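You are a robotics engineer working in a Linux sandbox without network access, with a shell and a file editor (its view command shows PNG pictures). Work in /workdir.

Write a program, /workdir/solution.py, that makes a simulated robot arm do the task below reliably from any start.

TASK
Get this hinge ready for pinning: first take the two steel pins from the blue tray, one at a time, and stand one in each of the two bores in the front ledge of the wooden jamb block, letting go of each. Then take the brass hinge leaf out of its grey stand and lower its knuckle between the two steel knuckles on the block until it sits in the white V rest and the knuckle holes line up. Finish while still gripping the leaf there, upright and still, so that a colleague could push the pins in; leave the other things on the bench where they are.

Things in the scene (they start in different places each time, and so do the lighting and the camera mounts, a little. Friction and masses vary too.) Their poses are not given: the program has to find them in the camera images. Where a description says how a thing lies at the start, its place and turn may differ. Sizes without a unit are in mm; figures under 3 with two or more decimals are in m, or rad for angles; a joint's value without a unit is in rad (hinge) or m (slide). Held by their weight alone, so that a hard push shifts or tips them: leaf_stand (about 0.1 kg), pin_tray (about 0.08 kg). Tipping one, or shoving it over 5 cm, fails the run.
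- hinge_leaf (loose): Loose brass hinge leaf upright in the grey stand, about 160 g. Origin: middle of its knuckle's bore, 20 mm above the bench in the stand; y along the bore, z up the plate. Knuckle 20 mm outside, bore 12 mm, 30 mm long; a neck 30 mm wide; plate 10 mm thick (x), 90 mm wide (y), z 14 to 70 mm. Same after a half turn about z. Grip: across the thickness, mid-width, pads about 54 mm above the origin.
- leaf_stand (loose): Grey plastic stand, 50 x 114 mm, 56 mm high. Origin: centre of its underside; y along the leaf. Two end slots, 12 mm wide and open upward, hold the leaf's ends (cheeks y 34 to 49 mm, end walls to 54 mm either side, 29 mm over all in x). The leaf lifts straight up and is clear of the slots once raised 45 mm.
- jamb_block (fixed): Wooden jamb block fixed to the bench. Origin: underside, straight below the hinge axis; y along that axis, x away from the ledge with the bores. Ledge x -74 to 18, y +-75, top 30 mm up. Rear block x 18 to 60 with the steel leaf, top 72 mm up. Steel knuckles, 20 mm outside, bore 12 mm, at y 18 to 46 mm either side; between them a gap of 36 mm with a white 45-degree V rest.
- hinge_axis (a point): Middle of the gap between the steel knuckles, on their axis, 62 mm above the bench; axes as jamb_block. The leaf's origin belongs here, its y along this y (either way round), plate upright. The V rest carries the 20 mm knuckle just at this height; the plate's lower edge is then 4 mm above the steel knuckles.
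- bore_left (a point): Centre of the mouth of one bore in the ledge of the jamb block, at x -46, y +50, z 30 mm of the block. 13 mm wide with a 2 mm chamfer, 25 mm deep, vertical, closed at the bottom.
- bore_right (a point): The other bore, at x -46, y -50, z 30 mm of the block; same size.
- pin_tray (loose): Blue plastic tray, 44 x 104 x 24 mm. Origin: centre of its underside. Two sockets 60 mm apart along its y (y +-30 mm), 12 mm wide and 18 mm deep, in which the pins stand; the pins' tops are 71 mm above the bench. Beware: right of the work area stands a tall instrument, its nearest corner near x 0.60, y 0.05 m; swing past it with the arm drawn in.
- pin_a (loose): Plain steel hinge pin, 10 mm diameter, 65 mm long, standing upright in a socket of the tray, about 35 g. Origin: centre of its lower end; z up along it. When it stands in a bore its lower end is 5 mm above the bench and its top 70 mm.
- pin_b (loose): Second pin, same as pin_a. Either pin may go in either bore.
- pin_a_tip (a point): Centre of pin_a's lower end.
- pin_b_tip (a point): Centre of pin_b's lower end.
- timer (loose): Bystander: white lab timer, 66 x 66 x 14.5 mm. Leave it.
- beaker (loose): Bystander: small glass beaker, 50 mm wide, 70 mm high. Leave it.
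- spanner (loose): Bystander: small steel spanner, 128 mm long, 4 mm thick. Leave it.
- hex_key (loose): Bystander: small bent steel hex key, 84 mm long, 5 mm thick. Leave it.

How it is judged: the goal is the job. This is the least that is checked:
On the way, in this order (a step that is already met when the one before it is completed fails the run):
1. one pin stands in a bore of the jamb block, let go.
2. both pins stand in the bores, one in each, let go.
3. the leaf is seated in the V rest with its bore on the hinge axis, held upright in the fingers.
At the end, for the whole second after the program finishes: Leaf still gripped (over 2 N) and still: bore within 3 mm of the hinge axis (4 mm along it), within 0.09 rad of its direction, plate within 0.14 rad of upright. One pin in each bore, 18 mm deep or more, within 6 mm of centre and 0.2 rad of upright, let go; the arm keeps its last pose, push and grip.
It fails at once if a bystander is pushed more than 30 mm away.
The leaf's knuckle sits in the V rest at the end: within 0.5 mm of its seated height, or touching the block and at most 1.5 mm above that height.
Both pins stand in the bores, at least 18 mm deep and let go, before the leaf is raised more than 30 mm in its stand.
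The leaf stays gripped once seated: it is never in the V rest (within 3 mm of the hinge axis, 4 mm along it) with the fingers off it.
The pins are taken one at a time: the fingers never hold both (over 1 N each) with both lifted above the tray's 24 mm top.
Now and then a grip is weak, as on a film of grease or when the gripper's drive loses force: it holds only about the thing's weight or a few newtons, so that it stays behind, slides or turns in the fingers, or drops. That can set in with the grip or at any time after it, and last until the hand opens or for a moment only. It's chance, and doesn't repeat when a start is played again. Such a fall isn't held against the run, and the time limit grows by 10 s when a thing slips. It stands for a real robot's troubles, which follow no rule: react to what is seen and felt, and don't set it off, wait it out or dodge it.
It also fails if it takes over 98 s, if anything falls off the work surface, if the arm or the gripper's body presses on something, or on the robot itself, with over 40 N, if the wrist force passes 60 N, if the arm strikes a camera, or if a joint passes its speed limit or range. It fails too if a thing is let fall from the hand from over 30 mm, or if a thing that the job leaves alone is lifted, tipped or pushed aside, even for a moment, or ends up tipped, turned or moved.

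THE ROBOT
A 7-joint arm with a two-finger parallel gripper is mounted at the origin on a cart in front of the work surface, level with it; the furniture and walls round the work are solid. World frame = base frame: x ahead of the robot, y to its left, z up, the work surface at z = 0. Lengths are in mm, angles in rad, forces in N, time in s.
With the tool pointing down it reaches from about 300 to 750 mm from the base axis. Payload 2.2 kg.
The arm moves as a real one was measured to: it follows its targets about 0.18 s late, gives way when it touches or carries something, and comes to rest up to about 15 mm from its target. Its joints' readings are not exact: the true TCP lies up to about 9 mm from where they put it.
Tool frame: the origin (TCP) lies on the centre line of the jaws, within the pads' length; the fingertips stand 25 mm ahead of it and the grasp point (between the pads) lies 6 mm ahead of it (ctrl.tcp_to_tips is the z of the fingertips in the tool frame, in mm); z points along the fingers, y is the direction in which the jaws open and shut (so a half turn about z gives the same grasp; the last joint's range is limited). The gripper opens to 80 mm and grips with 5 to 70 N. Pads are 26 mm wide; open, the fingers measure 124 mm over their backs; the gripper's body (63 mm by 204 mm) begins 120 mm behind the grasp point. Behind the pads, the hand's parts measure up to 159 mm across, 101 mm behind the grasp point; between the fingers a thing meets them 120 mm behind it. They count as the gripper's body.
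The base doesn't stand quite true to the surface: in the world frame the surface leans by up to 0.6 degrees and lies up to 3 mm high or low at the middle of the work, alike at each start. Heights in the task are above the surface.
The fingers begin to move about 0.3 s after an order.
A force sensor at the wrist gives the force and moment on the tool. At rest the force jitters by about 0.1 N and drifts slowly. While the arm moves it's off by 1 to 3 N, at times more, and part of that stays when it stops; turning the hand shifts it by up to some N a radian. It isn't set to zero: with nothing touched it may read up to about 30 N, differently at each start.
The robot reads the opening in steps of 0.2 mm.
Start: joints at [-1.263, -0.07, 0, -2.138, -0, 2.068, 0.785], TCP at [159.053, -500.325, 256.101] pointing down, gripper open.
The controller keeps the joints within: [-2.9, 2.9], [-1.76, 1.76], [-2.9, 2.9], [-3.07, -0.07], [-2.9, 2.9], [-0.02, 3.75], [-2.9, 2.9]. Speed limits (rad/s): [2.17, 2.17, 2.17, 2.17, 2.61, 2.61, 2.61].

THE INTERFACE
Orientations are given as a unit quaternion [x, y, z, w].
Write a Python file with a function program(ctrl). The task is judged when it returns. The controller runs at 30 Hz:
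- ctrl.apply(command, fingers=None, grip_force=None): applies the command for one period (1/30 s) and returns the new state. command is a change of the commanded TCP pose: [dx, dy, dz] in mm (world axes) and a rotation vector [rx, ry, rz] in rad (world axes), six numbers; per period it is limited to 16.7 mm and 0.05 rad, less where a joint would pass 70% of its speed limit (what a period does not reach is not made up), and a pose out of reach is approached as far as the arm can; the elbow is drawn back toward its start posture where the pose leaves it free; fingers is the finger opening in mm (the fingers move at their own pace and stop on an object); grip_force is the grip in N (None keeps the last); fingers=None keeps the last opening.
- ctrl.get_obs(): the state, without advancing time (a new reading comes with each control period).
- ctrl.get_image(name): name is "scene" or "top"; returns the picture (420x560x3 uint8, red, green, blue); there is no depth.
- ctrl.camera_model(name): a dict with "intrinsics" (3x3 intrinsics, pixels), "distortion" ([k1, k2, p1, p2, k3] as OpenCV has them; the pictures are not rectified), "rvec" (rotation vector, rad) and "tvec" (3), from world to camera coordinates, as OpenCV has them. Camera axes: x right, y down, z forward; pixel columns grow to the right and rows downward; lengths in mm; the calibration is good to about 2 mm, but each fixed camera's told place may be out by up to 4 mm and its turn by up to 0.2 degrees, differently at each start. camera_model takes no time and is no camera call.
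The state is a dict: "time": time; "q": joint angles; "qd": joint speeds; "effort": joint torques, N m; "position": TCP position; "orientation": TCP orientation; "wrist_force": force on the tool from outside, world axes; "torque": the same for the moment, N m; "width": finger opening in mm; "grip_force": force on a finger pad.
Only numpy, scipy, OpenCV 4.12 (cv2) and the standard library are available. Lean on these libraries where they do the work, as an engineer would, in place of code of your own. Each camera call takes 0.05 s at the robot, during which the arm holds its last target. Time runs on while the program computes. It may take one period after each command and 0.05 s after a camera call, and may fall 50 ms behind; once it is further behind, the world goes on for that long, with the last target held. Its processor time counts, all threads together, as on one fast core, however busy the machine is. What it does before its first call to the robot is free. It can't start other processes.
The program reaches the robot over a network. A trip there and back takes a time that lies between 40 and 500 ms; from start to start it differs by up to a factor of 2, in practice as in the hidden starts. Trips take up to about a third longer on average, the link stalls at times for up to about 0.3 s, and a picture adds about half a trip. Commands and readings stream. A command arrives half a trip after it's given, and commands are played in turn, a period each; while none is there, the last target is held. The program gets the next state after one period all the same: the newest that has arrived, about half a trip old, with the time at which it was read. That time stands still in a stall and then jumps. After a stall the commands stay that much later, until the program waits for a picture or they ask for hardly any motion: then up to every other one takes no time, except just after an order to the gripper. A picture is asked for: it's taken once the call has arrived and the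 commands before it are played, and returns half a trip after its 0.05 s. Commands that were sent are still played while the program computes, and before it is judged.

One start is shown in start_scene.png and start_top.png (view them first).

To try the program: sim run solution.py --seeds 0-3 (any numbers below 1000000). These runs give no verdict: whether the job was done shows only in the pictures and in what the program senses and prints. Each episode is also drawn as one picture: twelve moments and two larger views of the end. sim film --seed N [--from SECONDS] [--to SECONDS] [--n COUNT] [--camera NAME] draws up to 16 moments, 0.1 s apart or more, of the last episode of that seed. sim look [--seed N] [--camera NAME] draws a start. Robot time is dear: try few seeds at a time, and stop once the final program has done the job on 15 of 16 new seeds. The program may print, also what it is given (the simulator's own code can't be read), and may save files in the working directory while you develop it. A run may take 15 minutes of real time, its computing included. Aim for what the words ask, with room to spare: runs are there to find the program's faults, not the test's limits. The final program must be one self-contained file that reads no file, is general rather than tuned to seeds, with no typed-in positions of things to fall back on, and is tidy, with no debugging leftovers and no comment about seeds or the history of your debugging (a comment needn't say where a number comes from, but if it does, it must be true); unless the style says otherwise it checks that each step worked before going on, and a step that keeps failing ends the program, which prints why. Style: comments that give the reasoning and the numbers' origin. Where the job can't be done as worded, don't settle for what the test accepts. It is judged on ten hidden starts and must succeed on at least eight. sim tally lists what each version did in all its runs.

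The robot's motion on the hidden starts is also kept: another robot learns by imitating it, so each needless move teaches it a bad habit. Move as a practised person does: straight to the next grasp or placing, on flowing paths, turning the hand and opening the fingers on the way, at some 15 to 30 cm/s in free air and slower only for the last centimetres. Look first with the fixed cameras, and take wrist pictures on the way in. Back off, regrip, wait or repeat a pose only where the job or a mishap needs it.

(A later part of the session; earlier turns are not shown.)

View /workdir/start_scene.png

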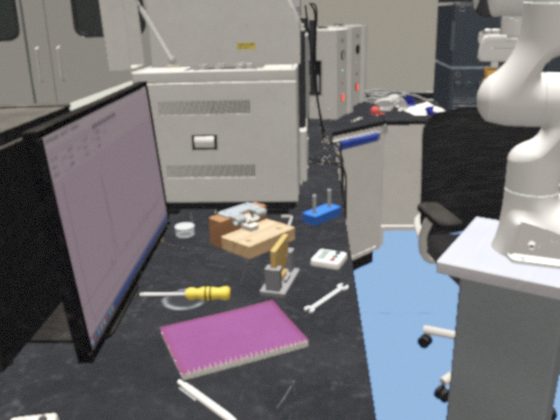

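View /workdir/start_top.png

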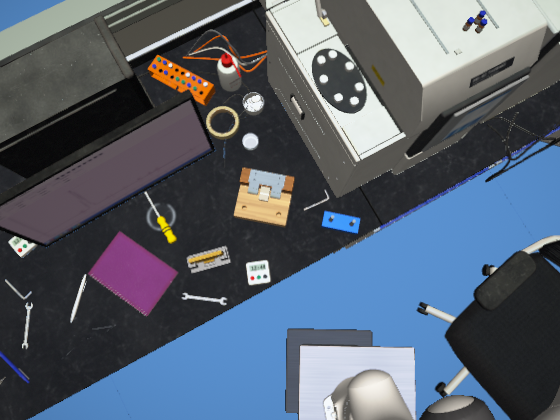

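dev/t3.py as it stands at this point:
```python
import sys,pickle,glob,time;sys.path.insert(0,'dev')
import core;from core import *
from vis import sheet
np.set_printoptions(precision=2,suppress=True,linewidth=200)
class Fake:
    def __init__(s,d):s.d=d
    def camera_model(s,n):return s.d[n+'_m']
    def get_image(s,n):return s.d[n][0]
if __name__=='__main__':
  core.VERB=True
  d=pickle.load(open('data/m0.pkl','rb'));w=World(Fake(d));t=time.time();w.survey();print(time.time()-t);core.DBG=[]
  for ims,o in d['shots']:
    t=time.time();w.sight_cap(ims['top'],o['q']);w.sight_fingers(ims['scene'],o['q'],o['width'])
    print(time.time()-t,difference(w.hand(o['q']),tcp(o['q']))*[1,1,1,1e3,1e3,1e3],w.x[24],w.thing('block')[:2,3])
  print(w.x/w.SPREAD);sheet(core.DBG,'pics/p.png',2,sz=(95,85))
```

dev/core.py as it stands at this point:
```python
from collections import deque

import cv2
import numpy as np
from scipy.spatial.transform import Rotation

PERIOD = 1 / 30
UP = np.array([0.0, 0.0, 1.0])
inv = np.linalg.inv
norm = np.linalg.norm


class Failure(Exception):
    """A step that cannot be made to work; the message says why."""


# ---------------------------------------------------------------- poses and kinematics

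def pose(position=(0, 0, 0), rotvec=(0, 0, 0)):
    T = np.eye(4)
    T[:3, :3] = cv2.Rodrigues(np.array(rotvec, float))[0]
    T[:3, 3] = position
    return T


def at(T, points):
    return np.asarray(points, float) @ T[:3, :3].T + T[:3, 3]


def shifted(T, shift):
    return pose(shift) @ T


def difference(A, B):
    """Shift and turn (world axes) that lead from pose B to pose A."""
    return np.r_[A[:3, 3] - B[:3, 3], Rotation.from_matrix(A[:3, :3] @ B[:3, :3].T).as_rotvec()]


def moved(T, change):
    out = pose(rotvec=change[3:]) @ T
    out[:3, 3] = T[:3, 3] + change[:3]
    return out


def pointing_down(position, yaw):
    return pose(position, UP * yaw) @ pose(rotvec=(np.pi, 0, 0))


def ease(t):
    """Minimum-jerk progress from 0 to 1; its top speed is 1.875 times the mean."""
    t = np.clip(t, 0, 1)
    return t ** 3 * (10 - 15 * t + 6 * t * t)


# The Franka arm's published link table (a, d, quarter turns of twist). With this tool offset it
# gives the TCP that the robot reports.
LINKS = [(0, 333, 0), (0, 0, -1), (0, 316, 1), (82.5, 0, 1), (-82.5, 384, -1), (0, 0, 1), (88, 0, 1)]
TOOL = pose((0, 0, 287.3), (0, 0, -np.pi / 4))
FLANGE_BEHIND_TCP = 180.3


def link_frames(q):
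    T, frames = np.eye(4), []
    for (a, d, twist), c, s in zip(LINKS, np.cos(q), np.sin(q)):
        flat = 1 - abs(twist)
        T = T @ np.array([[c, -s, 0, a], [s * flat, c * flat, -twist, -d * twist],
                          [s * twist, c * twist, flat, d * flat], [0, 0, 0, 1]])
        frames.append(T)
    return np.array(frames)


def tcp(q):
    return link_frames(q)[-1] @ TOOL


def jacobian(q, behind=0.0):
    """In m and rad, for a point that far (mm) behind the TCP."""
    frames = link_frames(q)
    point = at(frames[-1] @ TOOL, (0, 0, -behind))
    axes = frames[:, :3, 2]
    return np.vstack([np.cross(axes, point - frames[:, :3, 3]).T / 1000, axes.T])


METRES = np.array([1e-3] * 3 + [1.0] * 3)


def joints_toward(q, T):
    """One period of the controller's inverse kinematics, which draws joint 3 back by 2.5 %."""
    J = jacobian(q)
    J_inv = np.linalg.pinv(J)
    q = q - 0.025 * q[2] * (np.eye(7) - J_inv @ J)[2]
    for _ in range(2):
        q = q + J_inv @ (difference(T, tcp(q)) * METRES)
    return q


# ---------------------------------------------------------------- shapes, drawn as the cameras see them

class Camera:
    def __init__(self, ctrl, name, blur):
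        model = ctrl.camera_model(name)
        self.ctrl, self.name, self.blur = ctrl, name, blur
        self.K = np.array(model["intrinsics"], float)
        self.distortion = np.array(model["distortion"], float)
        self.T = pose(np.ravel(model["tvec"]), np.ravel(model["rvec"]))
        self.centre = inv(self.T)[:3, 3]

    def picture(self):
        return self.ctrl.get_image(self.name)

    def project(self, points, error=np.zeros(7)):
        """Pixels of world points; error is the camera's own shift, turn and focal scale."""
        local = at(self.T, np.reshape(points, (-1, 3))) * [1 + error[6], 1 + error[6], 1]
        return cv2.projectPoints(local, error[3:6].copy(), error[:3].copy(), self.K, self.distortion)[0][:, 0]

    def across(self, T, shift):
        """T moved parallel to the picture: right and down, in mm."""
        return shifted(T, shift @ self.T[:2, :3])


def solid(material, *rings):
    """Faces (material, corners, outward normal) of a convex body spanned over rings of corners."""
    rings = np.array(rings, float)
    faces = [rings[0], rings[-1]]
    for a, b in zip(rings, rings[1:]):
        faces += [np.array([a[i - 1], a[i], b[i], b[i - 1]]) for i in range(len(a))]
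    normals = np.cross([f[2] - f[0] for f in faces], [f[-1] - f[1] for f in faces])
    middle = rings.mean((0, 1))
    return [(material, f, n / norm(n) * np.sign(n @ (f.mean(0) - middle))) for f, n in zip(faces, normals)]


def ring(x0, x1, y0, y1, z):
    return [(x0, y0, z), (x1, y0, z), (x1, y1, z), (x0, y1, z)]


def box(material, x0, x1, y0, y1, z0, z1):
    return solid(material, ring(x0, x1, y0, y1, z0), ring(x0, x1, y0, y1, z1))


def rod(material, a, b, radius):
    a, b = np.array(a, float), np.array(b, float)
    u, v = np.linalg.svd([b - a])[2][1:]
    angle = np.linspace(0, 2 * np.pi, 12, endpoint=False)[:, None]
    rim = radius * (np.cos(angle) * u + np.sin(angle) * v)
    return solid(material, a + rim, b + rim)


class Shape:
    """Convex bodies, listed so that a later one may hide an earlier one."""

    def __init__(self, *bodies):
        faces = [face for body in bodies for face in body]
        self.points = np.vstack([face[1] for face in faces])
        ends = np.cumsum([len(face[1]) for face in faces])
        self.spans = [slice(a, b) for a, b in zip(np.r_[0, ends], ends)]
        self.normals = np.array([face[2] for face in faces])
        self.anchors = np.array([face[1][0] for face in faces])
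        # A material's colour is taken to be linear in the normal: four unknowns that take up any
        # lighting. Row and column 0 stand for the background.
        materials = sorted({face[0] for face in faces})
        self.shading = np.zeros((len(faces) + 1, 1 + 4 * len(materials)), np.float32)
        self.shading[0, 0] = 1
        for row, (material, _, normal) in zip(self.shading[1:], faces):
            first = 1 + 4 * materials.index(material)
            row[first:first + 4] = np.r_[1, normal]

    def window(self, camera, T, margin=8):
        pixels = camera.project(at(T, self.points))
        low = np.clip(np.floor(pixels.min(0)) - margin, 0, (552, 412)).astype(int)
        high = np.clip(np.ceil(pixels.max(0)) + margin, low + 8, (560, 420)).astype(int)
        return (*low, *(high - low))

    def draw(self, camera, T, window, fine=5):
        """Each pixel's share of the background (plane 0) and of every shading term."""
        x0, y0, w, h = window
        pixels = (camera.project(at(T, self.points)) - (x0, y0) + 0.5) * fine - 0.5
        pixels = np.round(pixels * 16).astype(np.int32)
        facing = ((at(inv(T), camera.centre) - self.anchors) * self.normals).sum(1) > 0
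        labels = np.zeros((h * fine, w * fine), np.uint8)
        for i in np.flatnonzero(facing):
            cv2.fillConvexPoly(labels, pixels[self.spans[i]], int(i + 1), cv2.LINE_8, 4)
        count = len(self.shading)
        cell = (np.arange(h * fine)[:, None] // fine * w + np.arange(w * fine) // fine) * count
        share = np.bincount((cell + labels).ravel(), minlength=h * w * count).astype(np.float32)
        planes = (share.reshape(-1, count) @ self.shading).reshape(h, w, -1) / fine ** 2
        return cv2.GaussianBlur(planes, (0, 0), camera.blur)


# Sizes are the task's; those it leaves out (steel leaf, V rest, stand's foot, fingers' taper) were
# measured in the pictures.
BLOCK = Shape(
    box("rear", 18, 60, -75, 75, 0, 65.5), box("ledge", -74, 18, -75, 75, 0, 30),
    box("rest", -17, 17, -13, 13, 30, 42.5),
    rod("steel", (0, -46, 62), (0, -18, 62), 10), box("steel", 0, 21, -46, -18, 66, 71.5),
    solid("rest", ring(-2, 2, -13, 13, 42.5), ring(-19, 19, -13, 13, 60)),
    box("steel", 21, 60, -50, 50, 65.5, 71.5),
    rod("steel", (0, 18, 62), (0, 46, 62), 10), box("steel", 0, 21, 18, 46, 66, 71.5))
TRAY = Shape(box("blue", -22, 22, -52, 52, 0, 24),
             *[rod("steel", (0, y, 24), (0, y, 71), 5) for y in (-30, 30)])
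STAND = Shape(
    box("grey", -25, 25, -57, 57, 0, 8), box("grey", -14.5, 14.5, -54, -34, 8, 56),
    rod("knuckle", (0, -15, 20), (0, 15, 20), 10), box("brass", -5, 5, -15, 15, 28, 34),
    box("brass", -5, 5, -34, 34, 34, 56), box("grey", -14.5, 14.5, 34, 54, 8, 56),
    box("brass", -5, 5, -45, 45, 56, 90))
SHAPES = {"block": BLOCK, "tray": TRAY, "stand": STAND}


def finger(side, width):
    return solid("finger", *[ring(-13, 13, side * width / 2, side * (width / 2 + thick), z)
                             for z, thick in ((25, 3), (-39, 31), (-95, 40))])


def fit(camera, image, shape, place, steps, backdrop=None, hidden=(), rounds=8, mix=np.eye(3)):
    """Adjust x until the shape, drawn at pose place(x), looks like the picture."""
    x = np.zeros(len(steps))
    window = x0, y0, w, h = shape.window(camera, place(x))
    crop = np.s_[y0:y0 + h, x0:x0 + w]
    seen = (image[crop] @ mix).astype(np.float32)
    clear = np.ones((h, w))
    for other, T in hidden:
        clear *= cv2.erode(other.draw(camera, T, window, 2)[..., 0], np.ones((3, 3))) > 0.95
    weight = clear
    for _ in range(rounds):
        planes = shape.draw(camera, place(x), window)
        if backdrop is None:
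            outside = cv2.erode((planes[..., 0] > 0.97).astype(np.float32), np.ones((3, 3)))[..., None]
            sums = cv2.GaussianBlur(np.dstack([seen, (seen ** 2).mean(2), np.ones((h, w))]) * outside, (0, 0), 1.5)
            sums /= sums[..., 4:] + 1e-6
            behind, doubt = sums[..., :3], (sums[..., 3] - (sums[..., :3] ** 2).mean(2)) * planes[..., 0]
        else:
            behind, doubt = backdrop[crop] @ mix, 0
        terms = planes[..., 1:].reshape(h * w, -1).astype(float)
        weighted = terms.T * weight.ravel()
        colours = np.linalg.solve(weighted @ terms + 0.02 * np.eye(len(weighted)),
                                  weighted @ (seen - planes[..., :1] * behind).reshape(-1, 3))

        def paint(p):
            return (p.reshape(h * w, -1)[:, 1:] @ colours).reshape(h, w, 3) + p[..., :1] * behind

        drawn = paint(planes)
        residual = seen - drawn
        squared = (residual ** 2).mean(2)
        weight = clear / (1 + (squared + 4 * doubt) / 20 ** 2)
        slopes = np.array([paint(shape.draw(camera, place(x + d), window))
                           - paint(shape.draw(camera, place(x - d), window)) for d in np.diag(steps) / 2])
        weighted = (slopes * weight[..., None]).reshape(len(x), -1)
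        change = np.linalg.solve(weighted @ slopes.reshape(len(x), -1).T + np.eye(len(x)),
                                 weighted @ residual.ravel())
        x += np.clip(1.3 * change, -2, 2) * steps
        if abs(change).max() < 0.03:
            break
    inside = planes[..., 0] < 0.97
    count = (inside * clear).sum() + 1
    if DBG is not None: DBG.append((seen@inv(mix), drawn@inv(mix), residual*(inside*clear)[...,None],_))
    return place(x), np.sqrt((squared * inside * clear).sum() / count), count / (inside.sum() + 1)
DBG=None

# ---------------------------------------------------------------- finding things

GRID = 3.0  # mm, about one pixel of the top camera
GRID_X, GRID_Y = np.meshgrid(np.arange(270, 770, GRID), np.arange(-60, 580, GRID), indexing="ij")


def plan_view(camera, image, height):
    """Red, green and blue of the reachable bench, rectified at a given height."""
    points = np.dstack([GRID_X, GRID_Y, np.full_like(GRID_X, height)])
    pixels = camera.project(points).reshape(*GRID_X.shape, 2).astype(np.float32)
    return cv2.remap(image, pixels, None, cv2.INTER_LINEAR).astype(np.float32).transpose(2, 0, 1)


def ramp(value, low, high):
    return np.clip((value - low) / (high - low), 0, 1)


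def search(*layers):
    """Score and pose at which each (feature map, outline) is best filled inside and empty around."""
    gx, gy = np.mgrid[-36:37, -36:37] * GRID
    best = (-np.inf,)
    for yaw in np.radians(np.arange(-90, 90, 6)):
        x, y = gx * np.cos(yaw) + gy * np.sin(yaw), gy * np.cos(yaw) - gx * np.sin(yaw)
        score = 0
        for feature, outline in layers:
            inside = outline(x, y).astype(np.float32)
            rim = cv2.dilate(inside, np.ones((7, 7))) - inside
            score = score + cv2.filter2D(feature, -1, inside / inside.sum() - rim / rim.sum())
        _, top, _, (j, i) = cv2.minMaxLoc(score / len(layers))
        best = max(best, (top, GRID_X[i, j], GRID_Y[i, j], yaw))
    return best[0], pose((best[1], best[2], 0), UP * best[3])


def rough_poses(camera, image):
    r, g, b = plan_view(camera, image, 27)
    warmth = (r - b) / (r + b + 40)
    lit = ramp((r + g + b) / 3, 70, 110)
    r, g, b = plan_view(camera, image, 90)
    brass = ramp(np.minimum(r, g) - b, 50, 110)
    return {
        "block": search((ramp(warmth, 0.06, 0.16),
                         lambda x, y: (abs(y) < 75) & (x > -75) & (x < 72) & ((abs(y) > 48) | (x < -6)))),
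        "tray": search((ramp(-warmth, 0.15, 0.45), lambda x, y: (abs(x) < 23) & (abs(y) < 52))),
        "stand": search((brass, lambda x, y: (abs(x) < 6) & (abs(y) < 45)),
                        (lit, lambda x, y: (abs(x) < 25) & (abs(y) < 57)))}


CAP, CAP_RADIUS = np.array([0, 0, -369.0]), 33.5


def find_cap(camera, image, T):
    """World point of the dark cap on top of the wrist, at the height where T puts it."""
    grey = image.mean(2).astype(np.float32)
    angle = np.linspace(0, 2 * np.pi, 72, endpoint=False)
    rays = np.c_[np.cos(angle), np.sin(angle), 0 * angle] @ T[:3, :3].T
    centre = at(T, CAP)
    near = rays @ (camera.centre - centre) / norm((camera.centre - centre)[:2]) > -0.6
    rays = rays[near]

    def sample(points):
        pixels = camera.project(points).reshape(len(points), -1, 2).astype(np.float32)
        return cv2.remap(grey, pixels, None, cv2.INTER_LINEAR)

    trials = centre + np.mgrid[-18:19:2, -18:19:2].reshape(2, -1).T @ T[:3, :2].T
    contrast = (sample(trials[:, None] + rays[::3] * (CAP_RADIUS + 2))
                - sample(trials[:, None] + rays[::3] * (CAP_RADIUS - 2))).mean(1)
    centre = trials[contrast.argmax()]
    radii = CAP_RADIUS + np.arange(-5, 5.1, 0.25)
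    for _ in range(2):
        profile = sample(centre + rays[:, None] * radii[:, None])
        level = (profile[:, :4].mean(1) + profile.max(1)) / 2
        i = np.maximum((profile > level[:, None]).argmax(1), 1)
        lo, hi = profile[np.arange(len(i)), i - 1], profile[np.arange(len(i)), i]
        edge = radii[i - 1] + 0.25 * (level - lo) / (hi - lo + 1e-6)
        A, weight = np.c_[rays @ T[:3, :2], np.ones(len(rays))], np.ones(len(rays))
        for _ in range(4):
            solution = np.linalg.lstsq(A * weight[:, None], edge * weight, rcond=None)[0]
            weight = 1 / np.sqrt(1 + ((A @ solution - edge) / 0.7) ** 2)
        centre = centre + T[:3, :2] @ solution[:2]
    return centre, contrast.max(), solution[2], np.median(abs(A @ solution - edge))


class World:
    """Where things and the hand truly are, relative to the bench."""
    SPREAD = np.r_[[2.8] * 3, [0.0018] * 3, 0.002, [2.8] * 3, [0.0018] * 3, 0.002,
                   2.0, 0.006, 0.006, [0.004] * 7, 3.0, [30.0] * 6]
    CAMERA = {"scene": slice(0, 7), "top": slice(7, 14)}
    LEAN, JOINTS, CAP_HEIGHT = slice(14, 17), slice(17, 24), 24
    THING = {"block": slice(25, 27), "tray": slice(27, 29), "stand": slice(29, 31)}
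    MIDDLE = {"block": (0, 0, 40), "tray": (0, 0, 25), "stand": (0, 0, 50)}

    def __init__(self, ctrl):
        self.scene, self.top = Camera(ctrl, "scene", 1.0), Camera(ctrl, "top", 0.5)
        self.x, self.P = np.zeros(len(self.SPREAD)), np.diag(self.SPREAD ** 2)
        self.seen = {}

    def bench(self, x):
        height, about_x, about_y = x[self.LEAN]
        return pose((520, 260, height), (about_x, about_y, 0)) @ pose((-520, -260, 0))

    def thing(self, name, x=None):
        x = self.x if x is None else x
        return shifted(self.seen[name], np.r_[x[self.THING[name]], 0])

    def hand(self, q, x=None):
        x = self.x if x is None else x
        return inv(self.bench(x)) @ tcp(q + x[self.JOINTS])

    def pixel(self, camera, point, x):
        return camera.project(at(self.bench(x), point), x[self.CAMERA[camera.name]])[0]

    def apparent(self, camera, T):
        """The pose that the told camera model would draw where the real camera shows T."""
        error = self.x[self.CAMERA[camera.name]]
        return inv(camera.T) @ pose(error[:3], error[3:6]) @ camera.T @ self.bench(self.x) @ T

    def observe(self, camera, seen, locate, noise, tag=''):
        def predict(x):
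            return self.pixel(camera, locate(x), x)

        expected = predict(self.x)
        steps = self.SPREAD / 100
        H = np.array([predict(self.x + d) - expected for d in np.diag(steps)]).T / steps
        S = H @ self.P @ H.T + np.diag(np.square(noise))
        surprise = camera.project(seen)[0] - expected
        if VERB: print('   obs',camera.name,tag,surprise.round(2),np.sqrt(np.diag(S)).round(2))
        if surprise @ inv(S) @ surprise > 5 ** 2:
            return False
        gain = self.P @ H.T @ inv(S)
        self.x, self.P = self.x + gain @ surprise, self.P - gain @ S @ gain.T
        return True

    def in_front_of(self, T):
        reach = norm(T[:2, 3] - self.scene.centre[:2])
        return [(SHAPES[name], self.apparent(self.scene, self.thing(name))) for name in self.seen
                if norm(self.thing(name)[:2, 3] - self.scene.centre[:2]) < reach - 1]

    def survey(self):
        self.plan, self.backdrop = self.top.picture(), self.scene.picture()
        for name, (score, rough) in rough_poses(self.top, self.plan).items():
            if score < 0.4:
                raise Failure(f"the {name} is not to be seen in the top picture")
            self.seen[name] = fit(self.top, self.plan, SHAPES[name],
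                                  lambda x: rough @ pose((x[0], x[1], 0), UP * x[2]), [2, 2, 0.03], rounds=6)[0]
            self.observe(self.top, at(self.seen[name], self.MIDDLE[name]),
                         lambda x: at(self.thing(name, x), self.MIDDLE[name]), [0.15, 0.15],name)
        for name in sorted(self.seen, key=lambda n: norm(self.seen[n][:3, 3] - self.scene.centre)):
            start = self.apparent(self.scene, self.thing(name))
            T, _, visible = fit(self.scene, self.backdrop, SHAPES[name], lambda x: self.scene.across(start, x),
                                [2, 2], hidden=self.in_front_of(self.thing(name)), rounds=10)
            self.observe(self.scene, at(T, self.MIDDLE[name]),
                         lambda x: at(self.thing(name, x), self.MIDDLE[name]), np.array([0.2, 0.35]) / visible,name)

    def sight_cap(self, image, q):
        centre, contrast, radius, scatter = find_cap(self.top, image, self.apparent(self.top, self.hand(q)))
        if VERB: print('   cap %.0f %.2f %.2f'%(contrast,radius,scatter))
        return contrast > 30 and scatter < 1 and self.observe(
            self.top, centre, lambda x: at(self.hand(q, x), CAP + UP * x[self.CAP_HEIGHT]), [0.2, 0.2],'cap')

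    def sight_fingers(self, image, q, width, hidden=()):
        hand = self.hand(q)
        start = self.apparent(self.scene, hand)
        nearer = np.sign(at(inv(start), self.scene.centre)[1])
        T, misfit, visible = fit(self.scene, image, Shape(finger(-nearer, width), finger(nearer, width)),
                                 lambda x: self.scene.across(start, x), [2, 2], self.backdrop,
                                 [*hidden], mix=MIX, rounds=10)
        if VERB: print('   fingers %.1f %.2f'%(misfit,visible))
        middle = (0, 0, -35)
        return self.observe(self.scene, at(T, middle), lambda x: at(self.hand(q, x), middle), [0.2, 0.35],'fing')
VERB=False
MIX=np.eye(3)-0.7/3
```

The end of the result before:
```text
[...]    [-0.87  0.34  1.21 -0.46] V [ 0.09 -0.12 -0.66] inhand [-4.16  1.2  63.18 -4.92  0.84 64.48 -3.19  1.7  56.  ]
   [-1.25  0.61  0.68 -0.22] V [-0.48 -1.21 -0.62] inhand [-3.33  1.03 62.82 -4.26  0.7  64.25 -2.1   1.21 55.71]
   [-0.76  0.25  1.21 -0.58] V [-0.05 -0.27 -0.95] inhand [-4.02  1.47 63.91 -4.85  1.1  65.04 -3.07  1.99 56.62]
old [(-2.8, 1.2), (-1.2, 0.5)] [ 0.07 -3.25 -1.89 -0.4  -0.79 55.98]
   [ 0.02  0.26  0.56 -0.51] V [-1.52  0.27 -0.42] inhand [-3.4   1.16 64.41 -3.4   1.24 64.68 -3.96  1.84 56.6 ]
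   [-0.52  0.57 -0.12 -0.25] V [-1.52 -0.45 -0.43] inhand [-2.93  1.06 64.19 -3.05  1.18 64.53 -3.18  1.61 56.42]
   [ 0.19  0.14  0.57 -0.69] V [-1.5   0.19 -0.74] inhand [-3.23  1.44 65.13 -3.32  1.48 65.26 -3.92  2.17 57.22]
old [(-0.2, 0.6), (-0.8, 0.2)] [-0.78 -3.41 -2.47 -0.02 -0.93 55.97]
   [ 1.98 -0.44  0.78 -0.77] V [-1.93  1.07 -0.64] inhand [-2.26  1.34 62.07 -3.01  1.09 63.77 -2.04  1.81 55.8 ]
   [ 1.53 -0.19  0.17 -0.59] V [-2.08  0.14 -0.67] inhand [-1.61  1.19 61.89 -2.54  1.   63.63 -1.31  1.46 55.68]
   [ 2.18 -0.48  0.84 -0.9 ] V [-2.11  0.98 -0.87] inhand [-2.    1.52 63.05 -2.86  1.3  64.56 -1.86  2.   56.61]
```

```bash
cd /workdir; python3 - <<'E'
s=open('dev/core.py').read()
s=s.replace("2.0, 0.006, 0.006, [0.004] * 7, 3.0,","1.2, 0.003, 0.003, [0.002] * 7, 1.5,").replace("-369.0","-365.0")
s=s.replace("        self.seen = {}\n","        self.x[self.JOINTS] = np.array([0.5, -5.5, 1.5, -4.7, 15, -23.4, 0]) / 1000\n        self.x[self.LEAN] = -1, 0, 0.006\n        self.seen = {}\n")
open('dev/core.py','w').write(s)
E
cat > dev/cal.py <<'E'

def program(ctrl):
    world=World(ctrl);arm=Arm(ctrl,world);arm.fingers=26
    def go(G):
        S=arm.target;c=difference(G,S);T=duration(norm(c[:3]),1.3*norm(c[3:]))
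        for u in ticks(T):arm.step(moved(S,c*ease(u/T)))
    P=[((430,60,130),np.pi/2,0,100),((430,20,130),np.pi/2,0,120),((560,175,130),2.094,-60,110),((490,420,130),2.13,32,110),((500,470,130),np.pi/2,0,100)]
    for k,(p,y,a,far) in enumerate(P):
        G=pointing_down(p,y);d=np.array([np.cos(np.radians(a)),np.sin(np.radians(a)),0])
        if k==0:
            for T in swing(arm.target,G):arm.step(T)
        else:
            if k==2: go(pointing_down((440,175,130),y))
            go(G)
        arm.hold(.5);arm.tare();hit=False
        for s in np.arange(0,far,.8):
            arm.step(shifted(G,d*s))
            if norm(arm.force)>3:hit=True;break
        print(p,y,hit,arm.hand[:3,3].round(1),arm.force.round(1));go(G)
E
cat dev/core.py dev/arm.py dev/cal.py > dev/run.py; sim run dev/run.py --seeds 2
```

```text
seed 2: ran (27.99 s)
  peaks (forces smoothed over 0.04 s; joint_speed as a share of its limit): {'wrist_N': 10.01, 'joint_speed': 0.46}
  printed:
    (430, 60, 130) 1.5707963267948966 True [457.8  59.9 129.7] [-3.3 -0.2  0.5]
    (430, 20, 130) 1.5707963267948966 True [473.1  18.9 129.6] [-3.2 -1.   0.5]
    (560, 175, 130) 2.094 True [585.7 129.8 129.7] [-2.6  3.6  0.3]
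    (490, 420, 130) 2.13 True [552.6 458.8 130.2] [-2.7 -1.7  1.4]
    (500, 470, 130) 1.5707963267948966 True [553.3 469.3 130.2] [-3.6 -2.   0.8]
seed 2 drawn, picture: /workdir/pics/film_24_2.png
1 run
```

```bash
cd /workdir; mkdir -p looks; time (for s in $(seq 16 79); do sim look --seed $s --camera top >/dev/null; mv pics/look_$s.png looks/; done); cat > dev/lay.py <<'E'
import sys,pickle,glob;sys.path.insert(0,'dev')
import core;from core import *;from t3 import Fake
np.set_printoptions(precision=2,suppress=True,linewidth=200)
d=pickle.load(open('data/s000.pkl','rb'));w=World(Fake(d));ref=d['top'][0];sift=cv2.SIFT_create();k0,d0=sift.detectAndCompute(ref,None);OUT={}
for s in range(80):
    if s<16:
        w2=World(Fake(pickle.load(open('data/s%03d.pkl'%s,'rb'))));w2.survey();P={n:w2.thing(n) for n in w2.seen};sc=[]
    else:
        im=cv2.imread('looks/look_%d.png'%s)[...,::-1].copy();im=cv2.resize(im,(560,420),interpolation=cv2.INTER_AREA)
        k1,d1=sift.detectAndCompute(im,None);m=[a for a,b in cv2.BFMatcher().knnMatch(d1,d0,2) if a.distance<.75*b.distance]
        H,_=cv2.estimateAffinePartial2D(np.float32([k1[a.queryIdx].pt for a in m]),np.float32([k0[a.trainIdx].pt for a in m]),ransacReprojThreshold=1.5)
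        R=rough_poses(w.top,cv2.warpAffine(im,H,(560,420)));P={n:r[1] for n,r in R.items()};sc=np.array([r[0] for r in R.values()])
    OUT[s]={n:np.r_[T[:2,3],np.arctan2(T[1,0],T[0,0])] for n,T in P.items()};print(s,*OUT[s].values(),sc)
pickle.dump(OUT,open('data/lay.pkl','wb'))
E
python3 dev/lay.py
```

```text
0 [619.15 253.08  -0.22] [509.97 376.15  -0.4 ] [461.39 121.28  -0.07] []
1 [574.13 217.9   -0.18] [460.32 357.38  -0.18] [425.25 196.58  -0.08] []
2 [634.97 277.85   0.2 ] [472.99 394.12  -0.13] [480.1  215.77   0.11] []
3 [623.75 309.35   0.04] [491.72 350.16  -0.  ] [512.67  61.95  -0.26] []
4 [593.83 246.19  -0.19] [471.12 332.21  -0.05] [443.77 160.33  -0.05] []
5 [555.27 368.9   -0.05] [446.69 143.06   0.38] [424.61 426.28  -0.05] []
6 [531.44 260.57  -0.1 ] [516.23  95.6   -0.48] [343.79 324.34  -0.26] []
7 [534.39 332.55   0.13] [428.16 166.01  -0.06] [428.57 427.25  -0.07] []
8 [575.96 322.96  -0.12] [394.37 383.46  -0.23] [550.21 155.01   0.25] []
9 [552.6  278.85   0.12] [424.07 151.2   -0.26] [559.68 456.5    0.11] []
10 [618.94 324.22  -0.16] [493.24 360.46  -0.11] [512.21 173.24   0.21] []
11 [645.75 300.29  -0.14] [510.91 283.44  -0.22] [528.58  88.22  -0.48] []
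12 [563.77 310.18  -0.21] [445.83 192.26   0.01] [428.03 405.96  -0.08] []
13 [639.63 295.1   -0.11] [456.06 411.45   0.27] [446.57 148.67  -0.29] []
14 [577.48 234.18   0.16] [433.43 242.26  -0.21] [487.73 404.83   0.2 ] []
15 [539.96 199.04  -0.2 ] [365.31 246.49   0.37] [509.47 423.49  -0.23] []
mv: cannot stat 'pics/look_16.png': No such file or directory
mv: cannot stat 'pics/look_17.png': No such file or directory
mv: cannot stat 'pics/look_18.png': No such file or directory
mv: cannot stat 'pics/look_19.png': No such file or directory
mv: cannot stat 'pics/look_20.png': No such file or directory
mv: cannot stat 'pics/look_21.png': No such file or directory
mv: cannot stat 'pics/look_22.png': No such file or directory
mv: cannot stat 'pics/look_23.png': No such file or directory
mv: cannot stat 'pics/look_24.png': No such file or directory
mv: cannot stat 'pics/look_25.png': No such file or directory
mv: cannot stat 'pics/look_26.png': No such file or directory
mv: cannot stat 'pics/look_27.png': No such file or directory
mv: cannot stat 'pics/look_28.png': No such file or directory
mv: cannot stat 'pics/look_29.png': No such file or directory
mv: cannot stat 'pics/look_30.png': No such file or directory
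mv: cannot stat 'pics/look_31.png': No such file or directory
mv: cannot stat 'pics/look_32.png': No such file or directory
mv: cannot stat 'pics/look_33.png': No such file or directory
mv: cannot stat 'pics/look_34.png': No such file or directory
mv: cannot stat 'pics/look_35.png': No such file or directory
mv: cannot stat 'pics/look_36.png': No such file or directory
mv: cannot stat 'pics/look_37.png': No such file or directory
mv: cannot stat 'pics/look_38.png': No such file or directory
mv: cannot stat 'pics/look_39.png': No such file or directory
mv: cannot stat 'pics/look_40.png': No such file or directory
mv: cannot stat 'pics/look_41.png': No such file or directory
mv: cannot stat 'pics/look_42.png': No such file or directory
mv: cannot stat 'pics/look_43.png': No such file or directory
mv: cannot stat 'pics/look_44.png': No such file or directory
mv: cannot stat 'pics/look_45.png': No such file or directory
mv: cannot stat 'pics/look_46.png': No such file or directory
mv: cannot stat 'pics/look_47.png': No such file or directory
mv: cannot stat 'pics/look_48.png': No such file or directory
mv: cannot stat 'pics/look_49.png': No such file or directory
mv: cannot stat 'pics/look_50.png': No such file or directory
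mv: cannot stat 'pics/look_51.png': No such file or directory
mv: cannot stat 'pics/look_52.png': No such file or directory
mv: cannot stat 'pics/look_53.png': No such file or directory
mv: cannot stat 'pics/look_54.png': No such file or directory
mv: cannot stat 'pics/look_55.png': No such file or directory
mv: cannot stat 'pics/look_56.png': No such file or directory
mv: cannot stat 'pics/look_57.png': No such file or directory
mv: cannot stat 'pics/look_58.png': No such file or directory
mv: cannot stat 'pics/look_59.png': No such file or directory
mv: cannot stat 'pics/look_60.png': No such file or directory
mv: cannot stat 'pics/look_61.png': No such file or directory
mv: cannot stat 'pics/look_62.png': No such file or directory
mv: cannot stat 'pics/look_63.png': No such file or directory
mv: cannot stat 'pics/look_64.png': No such file or directory
mv: cannot stat 'pics/look_65.png': No such file or directory
mv: cannot stat 'pics/look_66.png': No such file or directory
mv: cannot stat 'pics/look_67.png': No such file or directory
mv: cannot stat 'pics/look_68.png': No such file or directory
mv: cannot stat 'pics/look_69.png': No such file or directory
mv: cannot stat 'pics/look_70.png': No such file or directory
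mv: cannot stat 'pics/look_71.png': No such file or directory
mv: cannot stat 'pics/look_72.png': No such file or directory
mv: cannot stat 'pics/look_73.png': No such file or directory
mv: cannot stat 'pics/look_74.png': No such file or directory
mv: cannot stat 'pics/look_75.png': No such file or directory
mv: cannot stat 'pics/look_76.png': No such file or directory
mv: cannot stat 'pics/look_77.png': No such file or directory
mv: cannot stat 'pics/look_78.png': No such file or directory
mv: cannot stat 'pics/look_79.png': No such file or directory

real	5m0.566s
user	0m2.896s
sys	0m0.798s
[ WARN:0@9.726] global loadsave.cpp:275 findDecoder imread_('looks/look_16.png'): can't open/read file: check file path/integrity
Traceback (most recent call last):
  File "/workdir/dev/lay.py", line 9, in <module>
    im=cv2.imread('looks/look_%d.png'%s)[...,::-1].copy();im=cv2.resize(im,(560,420),interpolation=cv2.INTER_AREA)
       ~~~~~~~~~~~~~~~~~~~~~~~~~~~~~~~~~^^^^^^^^^^
TypeError: 'NoneType' object is not subscriptable
```

```bash
cd /workdir; ls -tr pics/look_* | tr '\n' ' '; s=16; for f in $(ls -tr pics/look_* | tail -64); do mv $f looks/look_$s.png; s=$((s+1)); done; python3 dev/lay.py | tail -64
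```

```text
pics/look_1.png pics/look_2.png pics/look_4.png pics/look_5.png pics/look_6.png pics/look_7.png pics/look_8.png pics/look_9.png pics/look_10.png pics/look_11.png pics/look_12.png pics/look_13.png pics/look_14.png pics/look_15.png pics/look_16.png pics/look_17.png pics/look_18.png pics/look_19.png pics/look_20.png pics/look_21.png pics/look_22.png pics/look_23.png pics/look_24.png pics/look_25.png pics/look_26.png pics/look_27.png pics/look_28.png pics/look_29.png pics/look_30.png pics/look_31.png pics/look_32.png pics/look_33.png pics/look_34.png pics/look_35.png pics/look_36.png pics/look_37.png pics/look_38.png pics/look_39.png pics/look_40.png pics/look_41.png pics/look_42.png pics/look_43.png pics/look_44.png pics/look_45.png pics/look_46.png pics/look_47.png pics/look_48.png pics/look_49.png pics/look_50.png pics/look_51.png pics/look_52.png pics/look_53.png pics/look_54.png pics/look_55.png pics/look_56.png pics/look_57.png pics/look_58.png pics/look_59.png pics/look_60.png pics/look_61.png pics/look_62.png pics/look_63.png pics/look_64.png pics/look_65.png pics/look_66.png pics/look_67.png 16 [636.  315.   -0.1] [450.  279.    0.1] [531. 147.   0.] [0.66 0.73 0.69]
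17 [630.  315.   -0.1] [495.  165.    0.1] [501.  408.   -0.1] [0.66 0.77 0.65]
18 [561.   231.    -0.21] [501.    42.    -0.21] [423.   381.     0.21] [0.68 0.7  0.72]
19 [615.   255.    -0.21] [462.   252.     0.21] [486. 432.   0.] [0.71 0.79 0.71]
20 [639.  306.    0.1] [501. 201.   0.] [522.   414.     0.31] [0.61 0.71 0.72]
21 [567.   315.    -0.21] [516.    66.    -0.21] [366.   315.    -0.21] [0.72 0.73 0.69]
22 [645.  309.    0.1] [498.   258.    -0.31] [480. 417.   0.] [0.69 0.75 0.75]
23 [612.   300.    -0.21] [423. 402.   0.] [459.  261.    0.1] [0.64 0.72 0.76]
24 [633.  330.    0.1] [471.   342.    -0.21] [450.   177.    -0.21] [0.63 0.75 0.59]
25 [534.  222.   -0.1] [534.   405.     0.21] [381.   249.     0.31] [0.73 0.76 0.69]
26 [618.  252.    0.1] [492.  228.    0.1] [531.  411.   -0.1] [0.67 0.75 0.62]
27 [600.  267.   -0.1] [522.   447.    -0.21] [459. 270.   0.] [0.71 0.71 0.79]
28 [531.   396.    -0.21] [375.   351.     0.21] [558.   216.     0.42] [0.7  0.79 0.55]
29 [657.  282.   -0.1] [516.  372.   -0.1] [423.  138.   -0.1] [0.67 0.7  0.68]
30 [573.  327.    0.1] [462.  186.    0.1] [456.  420.   -0.1] [0.68 0.76 0.65]
31 [648.  273.   -0.1] [513.   441.     0.42] [495.   168.    -0.21] [0.63 0.71 0.57]
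32 [642.  306.   -0.1] [504.   159.     0.21] [543.  441.    0.1] [0.67 0.72 0.54]
33 [498.  231.   -0.1] [489.   447.    -0.21] [507.    60.    -0.31] [0.68 0.7  0.67]
34 [621.  267.    0.1] [420.   198.    -0.21] [561.  432.    0.1] [0.68 0.74 0.55]
35 [609.   264.     0.21] [450.   126.    -0.21] [447.   369.     0.21] [0.73 0.71 0.63]
36 [612.  303.   -0.1] [507.   372.    -0.21] [468.   231.     0.42] [0.66 0.73 0.58]
37 [660.  273.    0.1] [534.   336.    -0.21] [432.   132.    -0.21] [0.67 0.73 0.55]
38 [591.  318.    0.1] [519.   144.    -0.21] [486. 438.   0.] [0.67 0.7  0.61]
39 [582.  252.   -0.1] [444.   183.     0.31] [498.   426.    -0.21] [0.69 0.73 0.71]
40 [528.   204.    -0.21] [402.   219.    -0.21] [513.   417.    -0.21] [0.73 0.79 0.59]
41 [606.  231.    0.1] [471.   219.     0.21] [552.  399.    0.1] [0.66 0.8  0.61]
42 [657.  261.    0.1] [432.   414.     0.21] [477.  108.    0.1] [0.67 0.72 0.54]
43 [561.  243.    0.1] [468.   405.     0.21] [426.   180.    -0.21] [0.71 0.73 0.71]
44 [642.   252.     0.21] [495.  339.   -0.1] [468. 186.   0.] [0.68 0.72 0.71]
45 [576.   369.     0.21] [486.   93.   -0.1] [417.  399.    0.1] [0.66 0.72 0.73]
46 [570.  255.    0.1] [495.  441.   -0.1] [453.  159.    0.1] [0.67 0.71 0.69]
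47 [630.   297.    -0.21] [456.  342.    0.1] [426.   189.     0.21] [0.64 0.72 0.71]
48 [618.  297.    0.1] [477.   225.    -0.21] [489.  423.    0.1] [0.7  0.75 0.6 ]
49 [492.  219.    0.1] [546.   390.     0.21] [507.  36.   0.] [0.71 0.71 0.55]
50 [618.   312.     0.21] [429. 375.   0.] [453. 141.   0.] [0.68 0.74 0.73]
51 [648.  297.   -0.1] [435.   123.     0.21] [510. 351.   0.] [0.69 0.76 0.7 ]
52 [600.   321.    -0.21] [459.   339.    -0.21] [492.   114.    -0.52] [0.67 0.76 0.76]
53 [600.   291.     0.21] [495.  162.   -0.1] [486.  411.    0.1] [0.65 0.68 0.65]
54 [582.  354.    0.1] [558. 174.   0.] [435.   336.    -0.42] [0.71 0.71 0.63]
55 [633.  279.   -0.1] [495.   258.     0.21] [375.   330.     0.31] [0.72 0.77 0.72]
56 [609.  243.    0.1] [480.  423.    0.1] [477. 171.   0.] [0.69 0.72 0.75]
57 [609.  252.   -0.1] [414. 183.   0.] [555. 435.   0.] [0.66 0.71 0.62]
58 [609.  288.   -0.1] [441. 207.   0.] [513.   420.    -0.21] [0.7  0.79 0.64]
59 [495.  381.   -0.1] [525.  210.    0.1] [345.   303.     0.42] [0.67 0.69 0.75]
60 [576.   213.     0.21] [423.   414.    -0.31] [453.   153.     0.21] [0.68 0.77 0.66]
61 [612.  267.    0.1] [492. 153.   0.] [492.   396.     0.31] [0.67 0.66 0.53]
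62 [555.  354.   -0.1] [561.   186.    -0.21] [387.   339.     0.31] [0.69 0.68 0.74]
63 [621.  303.    0.1] [459. 411.   0.] [495.  138.   -0.1] [0.63 0.76 0.61]
64 [612.  306.   -0.1] [453.  120.   -0.1] [462.   405.     0.21] [0.66 0.71 0.6 ]
65 [585.  270.   -0.1] [429.   129.    -0.31] [501.   393.    -0.31] [0.71 0.71 0.7 ]
66 [567.  237.    0.1] [336.   297.     0.21] [399.  411.    0.1] [0.68 0.79 0.68]
67 [504.  180.   -0.1] [576.   339.    -0.52] [360.   261.     0.21] [0.69 0.7  0.74]
68 [606.  303.    0.1] [498.   414.     0.21] [483. 150.   0.] [0.7  0.74 0.8 ]
69 [618.  288.    0.1] [462.   420.     0.21] [441. 171.   0.] [0.72 0.75 0.68]
70 [618.   234.     0.21] [507.  348.   -0.1] [501.    84.    -0.52] [0.7  0.73 0.73]
71 [519.  369.    0.1] [504.  180.    0.1] [366.   339.    -0.31] [0.7  0.77 0.68]
72 [609.  300.   -0.1] [372.   294.    -0.21] [465.   156.    -0.31] [0.65 0.84 0.75]
73 [567.   327.     0.21] [432.   231.    -0.21] [417.   414.    -0.21] [0.73 0.8  0.64]
74 [603.  231.    0.1] [447.   222.     0.42] [561.   453.     0.21] [0.67 0.77 0.71]
75 [591.  297.    0.1] [426.   372.     0.21] [471.   114.     0.31] [0.69 0.67 0.64]
76 [576.  264.    0.1] [402.  261.    0.1] [540.   438.     0.31] [0.73 0.8  0.68]
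77 [564.  345.   -0.1] [396. 321.   0.] [501.   102.    -0.52] [0.68 0.79 0.7 ]
78 [582.   348.     0.21] [441.  327.   -0.1] [519.   111.    -0.21] [0.69 0.76 0.66]
79 [573.   231.    -0.21] [507.  450.    0.1] [522.    69.    -0.21] [0.71 0.71 0.62]
```

```bash
cd /workdir; cat > dev/clr.py <<'E'
import sys,pickle,glob;sys.path.insert(0,'dev')
from core import *
np.set_printoptions(precision=2,suppress=True,linewidth=200)
def wedge(p,corner,a,b,top):
    d=np.c_[(p[:,:2]-corner)@a,(p[:,:2]-corner)@b,p[:,2]-top]
    return norm(np.maximum(d,0),axis=1)+np.minimum(d.max(1),0)
dr=lambda a:np.array([np.cos(np.radians(a)),np.sin(np.radians(a))])
def room(p):
    return np.minimum(wedge(p,(561,59),dr(120.3),dr(210.3),390),wedge(p,(684,408)+.07*(p[:,2:]-70)*dr(32),dr(212),dr(302),390))
S=[(x,y,z,12) for x in(-10,10) for y in(-90,90) for z in(-126,-160,-190,-215)]+[(0,y,z,31) for y in np.linspace(-60,60,7) for z in(-145,-180)]+[(0,0,z,49) for z in range(-210,-350,-25)]+[(0,y,z,15) for y in(-40,40) for z in(-60,-95)]
S=np.array(S,float)
def ikq(T):
    az=np.arctan2(T[1,3],T[0,3]);psi=np.arctan2(T[0,1],-T[1,1]);q=np.array([az,.4,0,-2,0,2.4,.785+az-psi])
    for i in range(25):
        J=jacobian(q);Ji=np.linalg.pinv(J);q=q+np.clip(Ji@(difference(T,tcp(q))*METRES),-.3,.3)-.5*q[2]*(np.eye(7)-Ji@J)[2]
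    return q
def clear(T): return (room(at(T,S[:,:3]))-S[:,3]).min()
def grip(off,th,h=57,flip=0): return pose((0,off,h),(-th,0,0))@pointing_down((0,0,0),np.pi/2-np.pi*flip)
if __name__=='__main__':
  for s,P in pickle.load(open('data/lay.pkl','rb')).items():
    L=pose((*P['stand'][:2],20),UP*P['stand'][2]);B=pose((*P['block'][:2],62),UP*P['block'][2])
    c=clear(L@grip(0,0));cb=clear(B@grip(0,0))
    if cb<20:print('block',s,cb)
    if c<10:
        print(s,P['stand'],P['block'],round(c))
        for off in(0,15,30):
            sg=1 if P['stand'][1]<250 else -1
            for th in range(0,80,2):
                G=grip(sg*off,sg*np.radians(th),62)
                if clear(L@G)>8:break
            G2=pose(rotvec=UP*np.pi)@G
            print('    off',off,'tilt',th,'block same/turned %.0f %.0f'%(clear(B@G),clear(B@G2)),ikq(L@G),ikq(B@G2))
E
python3 dev/clr.py
```

```text
3 [512.67  61.95  -0.26] [623.75 309.35   0.04] -42
    off 0 tilt 44 block same/turned -50 -70 [ 0.41  0.52 -0.   -1.88 -0.6   1.82  0.2 ] [ 0.24  0.54  0.   -1.79  1.01  2.21  1.88]
    off 15 tilt 36 block same/turned -45 -44 [ 0.38  0.45 -0.   -1.95 -0.53  1.94  0.16] [ 0.26  0.51  0.   -1.8   0.84  2.26  2.01]
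    off 30 tilt 28 block same/turned -37 -18 [ 0.35  0.39 -0.   -2.01 -0.45  2.06  0.1 ] [ 0.28  0.49  0.   -1.8   0.65  2.29  2.16]
9 [559.68 456.5    0.11] [552.6  278.85   0.12] -8
    off 0 tilt 18 block same/turned 61 73 [ 0.61  0.62  0.   -1.67  0.41  2.4  -0.58] [ 0.58  0.46 -0.   -1.77 -0.32  2.06  2.98]
    off 15 tilt 12 block same/turned 78 77 [ 0.62  0.62  0.   -1.65  0.26  2.36 -0.46] [ 0.56  0.43 -0.   -1.8  -0.22  2.13  2.92]
    off 30 tilt 4 block same/turned 96 84 [ 0.63  0.64  0.   -1.59  0.08  2.27 -0.32] [ 0.53  0.4  -0.   -1.85 -0.08  2.22  2.82]
11 [528.58  88.22  -0.48] [645.75 300.29  -0.14] -41
    off 0 tilt 60 block same/turned -131 -77 [ 0.46  0.92 -0.   -1.3  -0.55  1.31  0.28] [ 0.16  0.58  0.   -1.84  1.41  2.15  1.64]
    off 15 tilt 50 block same/turned -104 -81 [ 0.44  0.8  -0.   -1.43 -0.48  1.48  0.28] [ 0.19  0.52  0.   -1.86  1.23  2.27  1.8 ]
    off 30 tilt 40 block same/turned -78 -63 [ 0.41  0.68 -0.   -1.57 -0.42  1.66  0.27] [ 0.22  0.48  0.   -1.87  1.    2.35  1.99]
33 [507.    60.    -0.31] [498.  231.   -0.1] -33
    off 0 tilt 50 block same/turned 63 -16 [ 0.43  0.6  -0.   -1.79 -0.6   1.68  0.25] [ 0.14  0.18  0.   -2.37  1.3   2.26  1.57]
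    off 15 tilt 42 block same/turned 76 -18 [ 0.41  0.52 -0.   -1.86 -0.54  1.8   0.22] [ 0.17  0.13  0.   -2.38  1.15  2.36  1.71]
    off 30 tilt 34 block same/turned 87 -13 [ 0.38  0.45 -0.   -1.92 -0.48  1.93  0.18] [ 0.2   0.1   0.   -2.39  0.96  2.44  1.89]
34 [561.  432.    0.1] [621.  267.    0.1] 4
    off 0 tilt 6 block same/turned 71 95 [ 0.63  0.63  0.   -1.61  0.12  2.29 -0.34] [ 0.44  0.54 -0.   -1.63 -0.12  2.13  2.76]
    off 15 tilt 0 block same/turned 77 97 [ 0.64  0.65 -0.   -1.57  0.    2.22 -0.25] [ 0.43  0.53 -0.   -1.65  0.    2.18  2.68]
    off 30 tilt 0 block same/turned 64 83 [ 0.62  0.62 -0.   -1.61  0.    2.24 -0.27] [ 0.45  0.54 -0.   -1.63  0.    2.17  2.7 ]
49 [507.  36.   0.] [492.  219.    0.1] -37
    off 0 tilt 44 block same/turned 116 -19 [ 0.39  0.38 -0.   -2.12 -0.79  2.    0.13] [ 0.12  0.21  0.   -2.27  1.02  2.19  1.63]
    off 15 tilt 30 block same/turned 129 3 [ 0.31  0.28 -0.   -2.21 -0.63  2.2  -0.02] [ 0.2   0.14  0.   -2.3   0.76  2.34  1.88]
    off 30 tilt 22 block same/turned 135 11 [ 0.28  0.23 -0.   -2.25 -0.51  2.3  -0.13] [ 0.23  0.12  0.   -2.31  0.58  2.39  2.05]
52 [492.   114.    -0.52] [600.   321.    -0.21] -13
    off 0 tilt 20 block same/turned 23 73 [ 0.33  0.31 -0.   -2.1  -0.27  2.13  0.24] [ 0.42  0.42  0.   -1.91  0.47  2.48  2.64]
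    off 15 tilt 14 block same/turned 26 77 [ 0.32  0.28 -0.   -2.15 -0.21  2.23  0.2 ] [ 0.42  0.41  0.   -1.89  0.3   2.42  2.77]
    off 30 tilt 6 block same/turned 36 88 [ 0.3   0.24 -0.   -2.22 -0.1   2.38  0.11] [ 0.43  0.43  0.   -1.83  0.11  2.32  2.92]
70 [501.    84.    -0.52] [618.   234.     0.21] -26
    off 0 tilt 54 block same/turned 2 -120 [ 0.44  0.76 -0.   -1.53 -0.48  1.46  0.34] [ 0.04  0.64  0.   -1.67  0.99  1.87  1.65]
    off 15 tilt 44 block same/turned 7 -112 [ 0.41  0.64 -0.   -1.66 -0.42  1.63  0.33] [ 0.08  0.58  0.   -1.71  0.85  1.98  1.75]
    off 30 tilt 36 block same/turned 11 -100 [ 0.39  0.56 -0.   -1.75 -0.37  1.77  0.31] [ 0.1   0.53  0.   -1.73  0.72  2.06  1.83]
74 [561.   453.     0.21] [603.  231.    0.1] -10
    off 0 tilt 26 block same/turned -36 64 [ 0.57  0.63  0.   -1.68  0.63  2.37 -0.87] [ 0.52  0.58 -0.   -1.59 -0.44  1.94  2.99]
    off 15 tilt 18 block same/turned -15 76 [ 0.58  0.62  0.   -1.66  0.42  2.36 -0.7 ] [ 0.5   0.53 -0.   -1.65 -0.32  2.03  2.91]
    off 30 tilt 12 block same/turned -1 83 [ 0.59  0.62  0.   -1.65  0.27  2.33 -0.59] [ 0.48  0.51 -0.   -1.68 -0.23  2.1   2.85]
77 [501.   102.    -0.52] [564.  345.   -0.1] -18
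    off 0 tilt 34 block same/turned -11 46 [ 0.38  0.49 -0.   -1.86 -0.37  1.84  0.31] [ 0.42  0.36  0.   -2.04  0.94  2.5   2.14]
    off 15 tilt 28 block same/turned -8 62 [ 0.37  0.44 -0.   -1.91 -0.32  1.94  0.28] [ 0.43  0.34  0.   -2.04  0.75  2.51  2.3 ]
    off 30 tilt 20 block same/turned 0 89 [ 0.34  0.38 -0.   -1.99 -0.26  2.09  0.24] [ 0.43  0.33  0.   -2.03  0.5   2.48  2.51]
78 [519.   111.    -0.21] [582.   348.     0.21] -14
    off 0 tilt 14 block same/turned 19 59 [ 0.29  0.28 -0.   -2.16 -0.29  2.3  -0.07] [ 0.47  0.48  0.   -1.76  0.31  2.28  2.41]
    off 15 tilt 8 block same/turned 20 61 [ 0.28  0.26 -0.   -2.19 -0.18  2.38 -0.16] [ 0.47  0.48  0.   -1.74  0.17  2.25  2.51]
    off 30 tilt 0 block same/turned 21 59 [ 0.26  0.24 -0.   -2.24  0.    2.48 -0.31] [ 0.5   0.49 -0.   -1.71  0.    2.2   2.64]
79 [522.    69.    -0.21] [573.   231.    -0.21] -43
    off 0 tilt 40 block same/turned 11 -38 [ 0.39  0.48 -0.   -1.92 -0.59  1.89  0.16] [ 0.2   0.28  0.   -2.17  1.12  2.43  1.88]
    off 15 tilt 32 block same/turned 31 -32 [ 0.37  0.42 -0.   -1.98 -0.51  2.01  0.1 ] [ 0.22  0.25  0.   -2.18  0.9   2.48  2.08]
    off 30 tilt 24 block same/turned 56 -24 [ 0.34  0.37 -0.   -2.04 -0.42  2.13  0.04] [ 0.24  0.24  0.   -2.18  0.66  2.5   2.29]
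```

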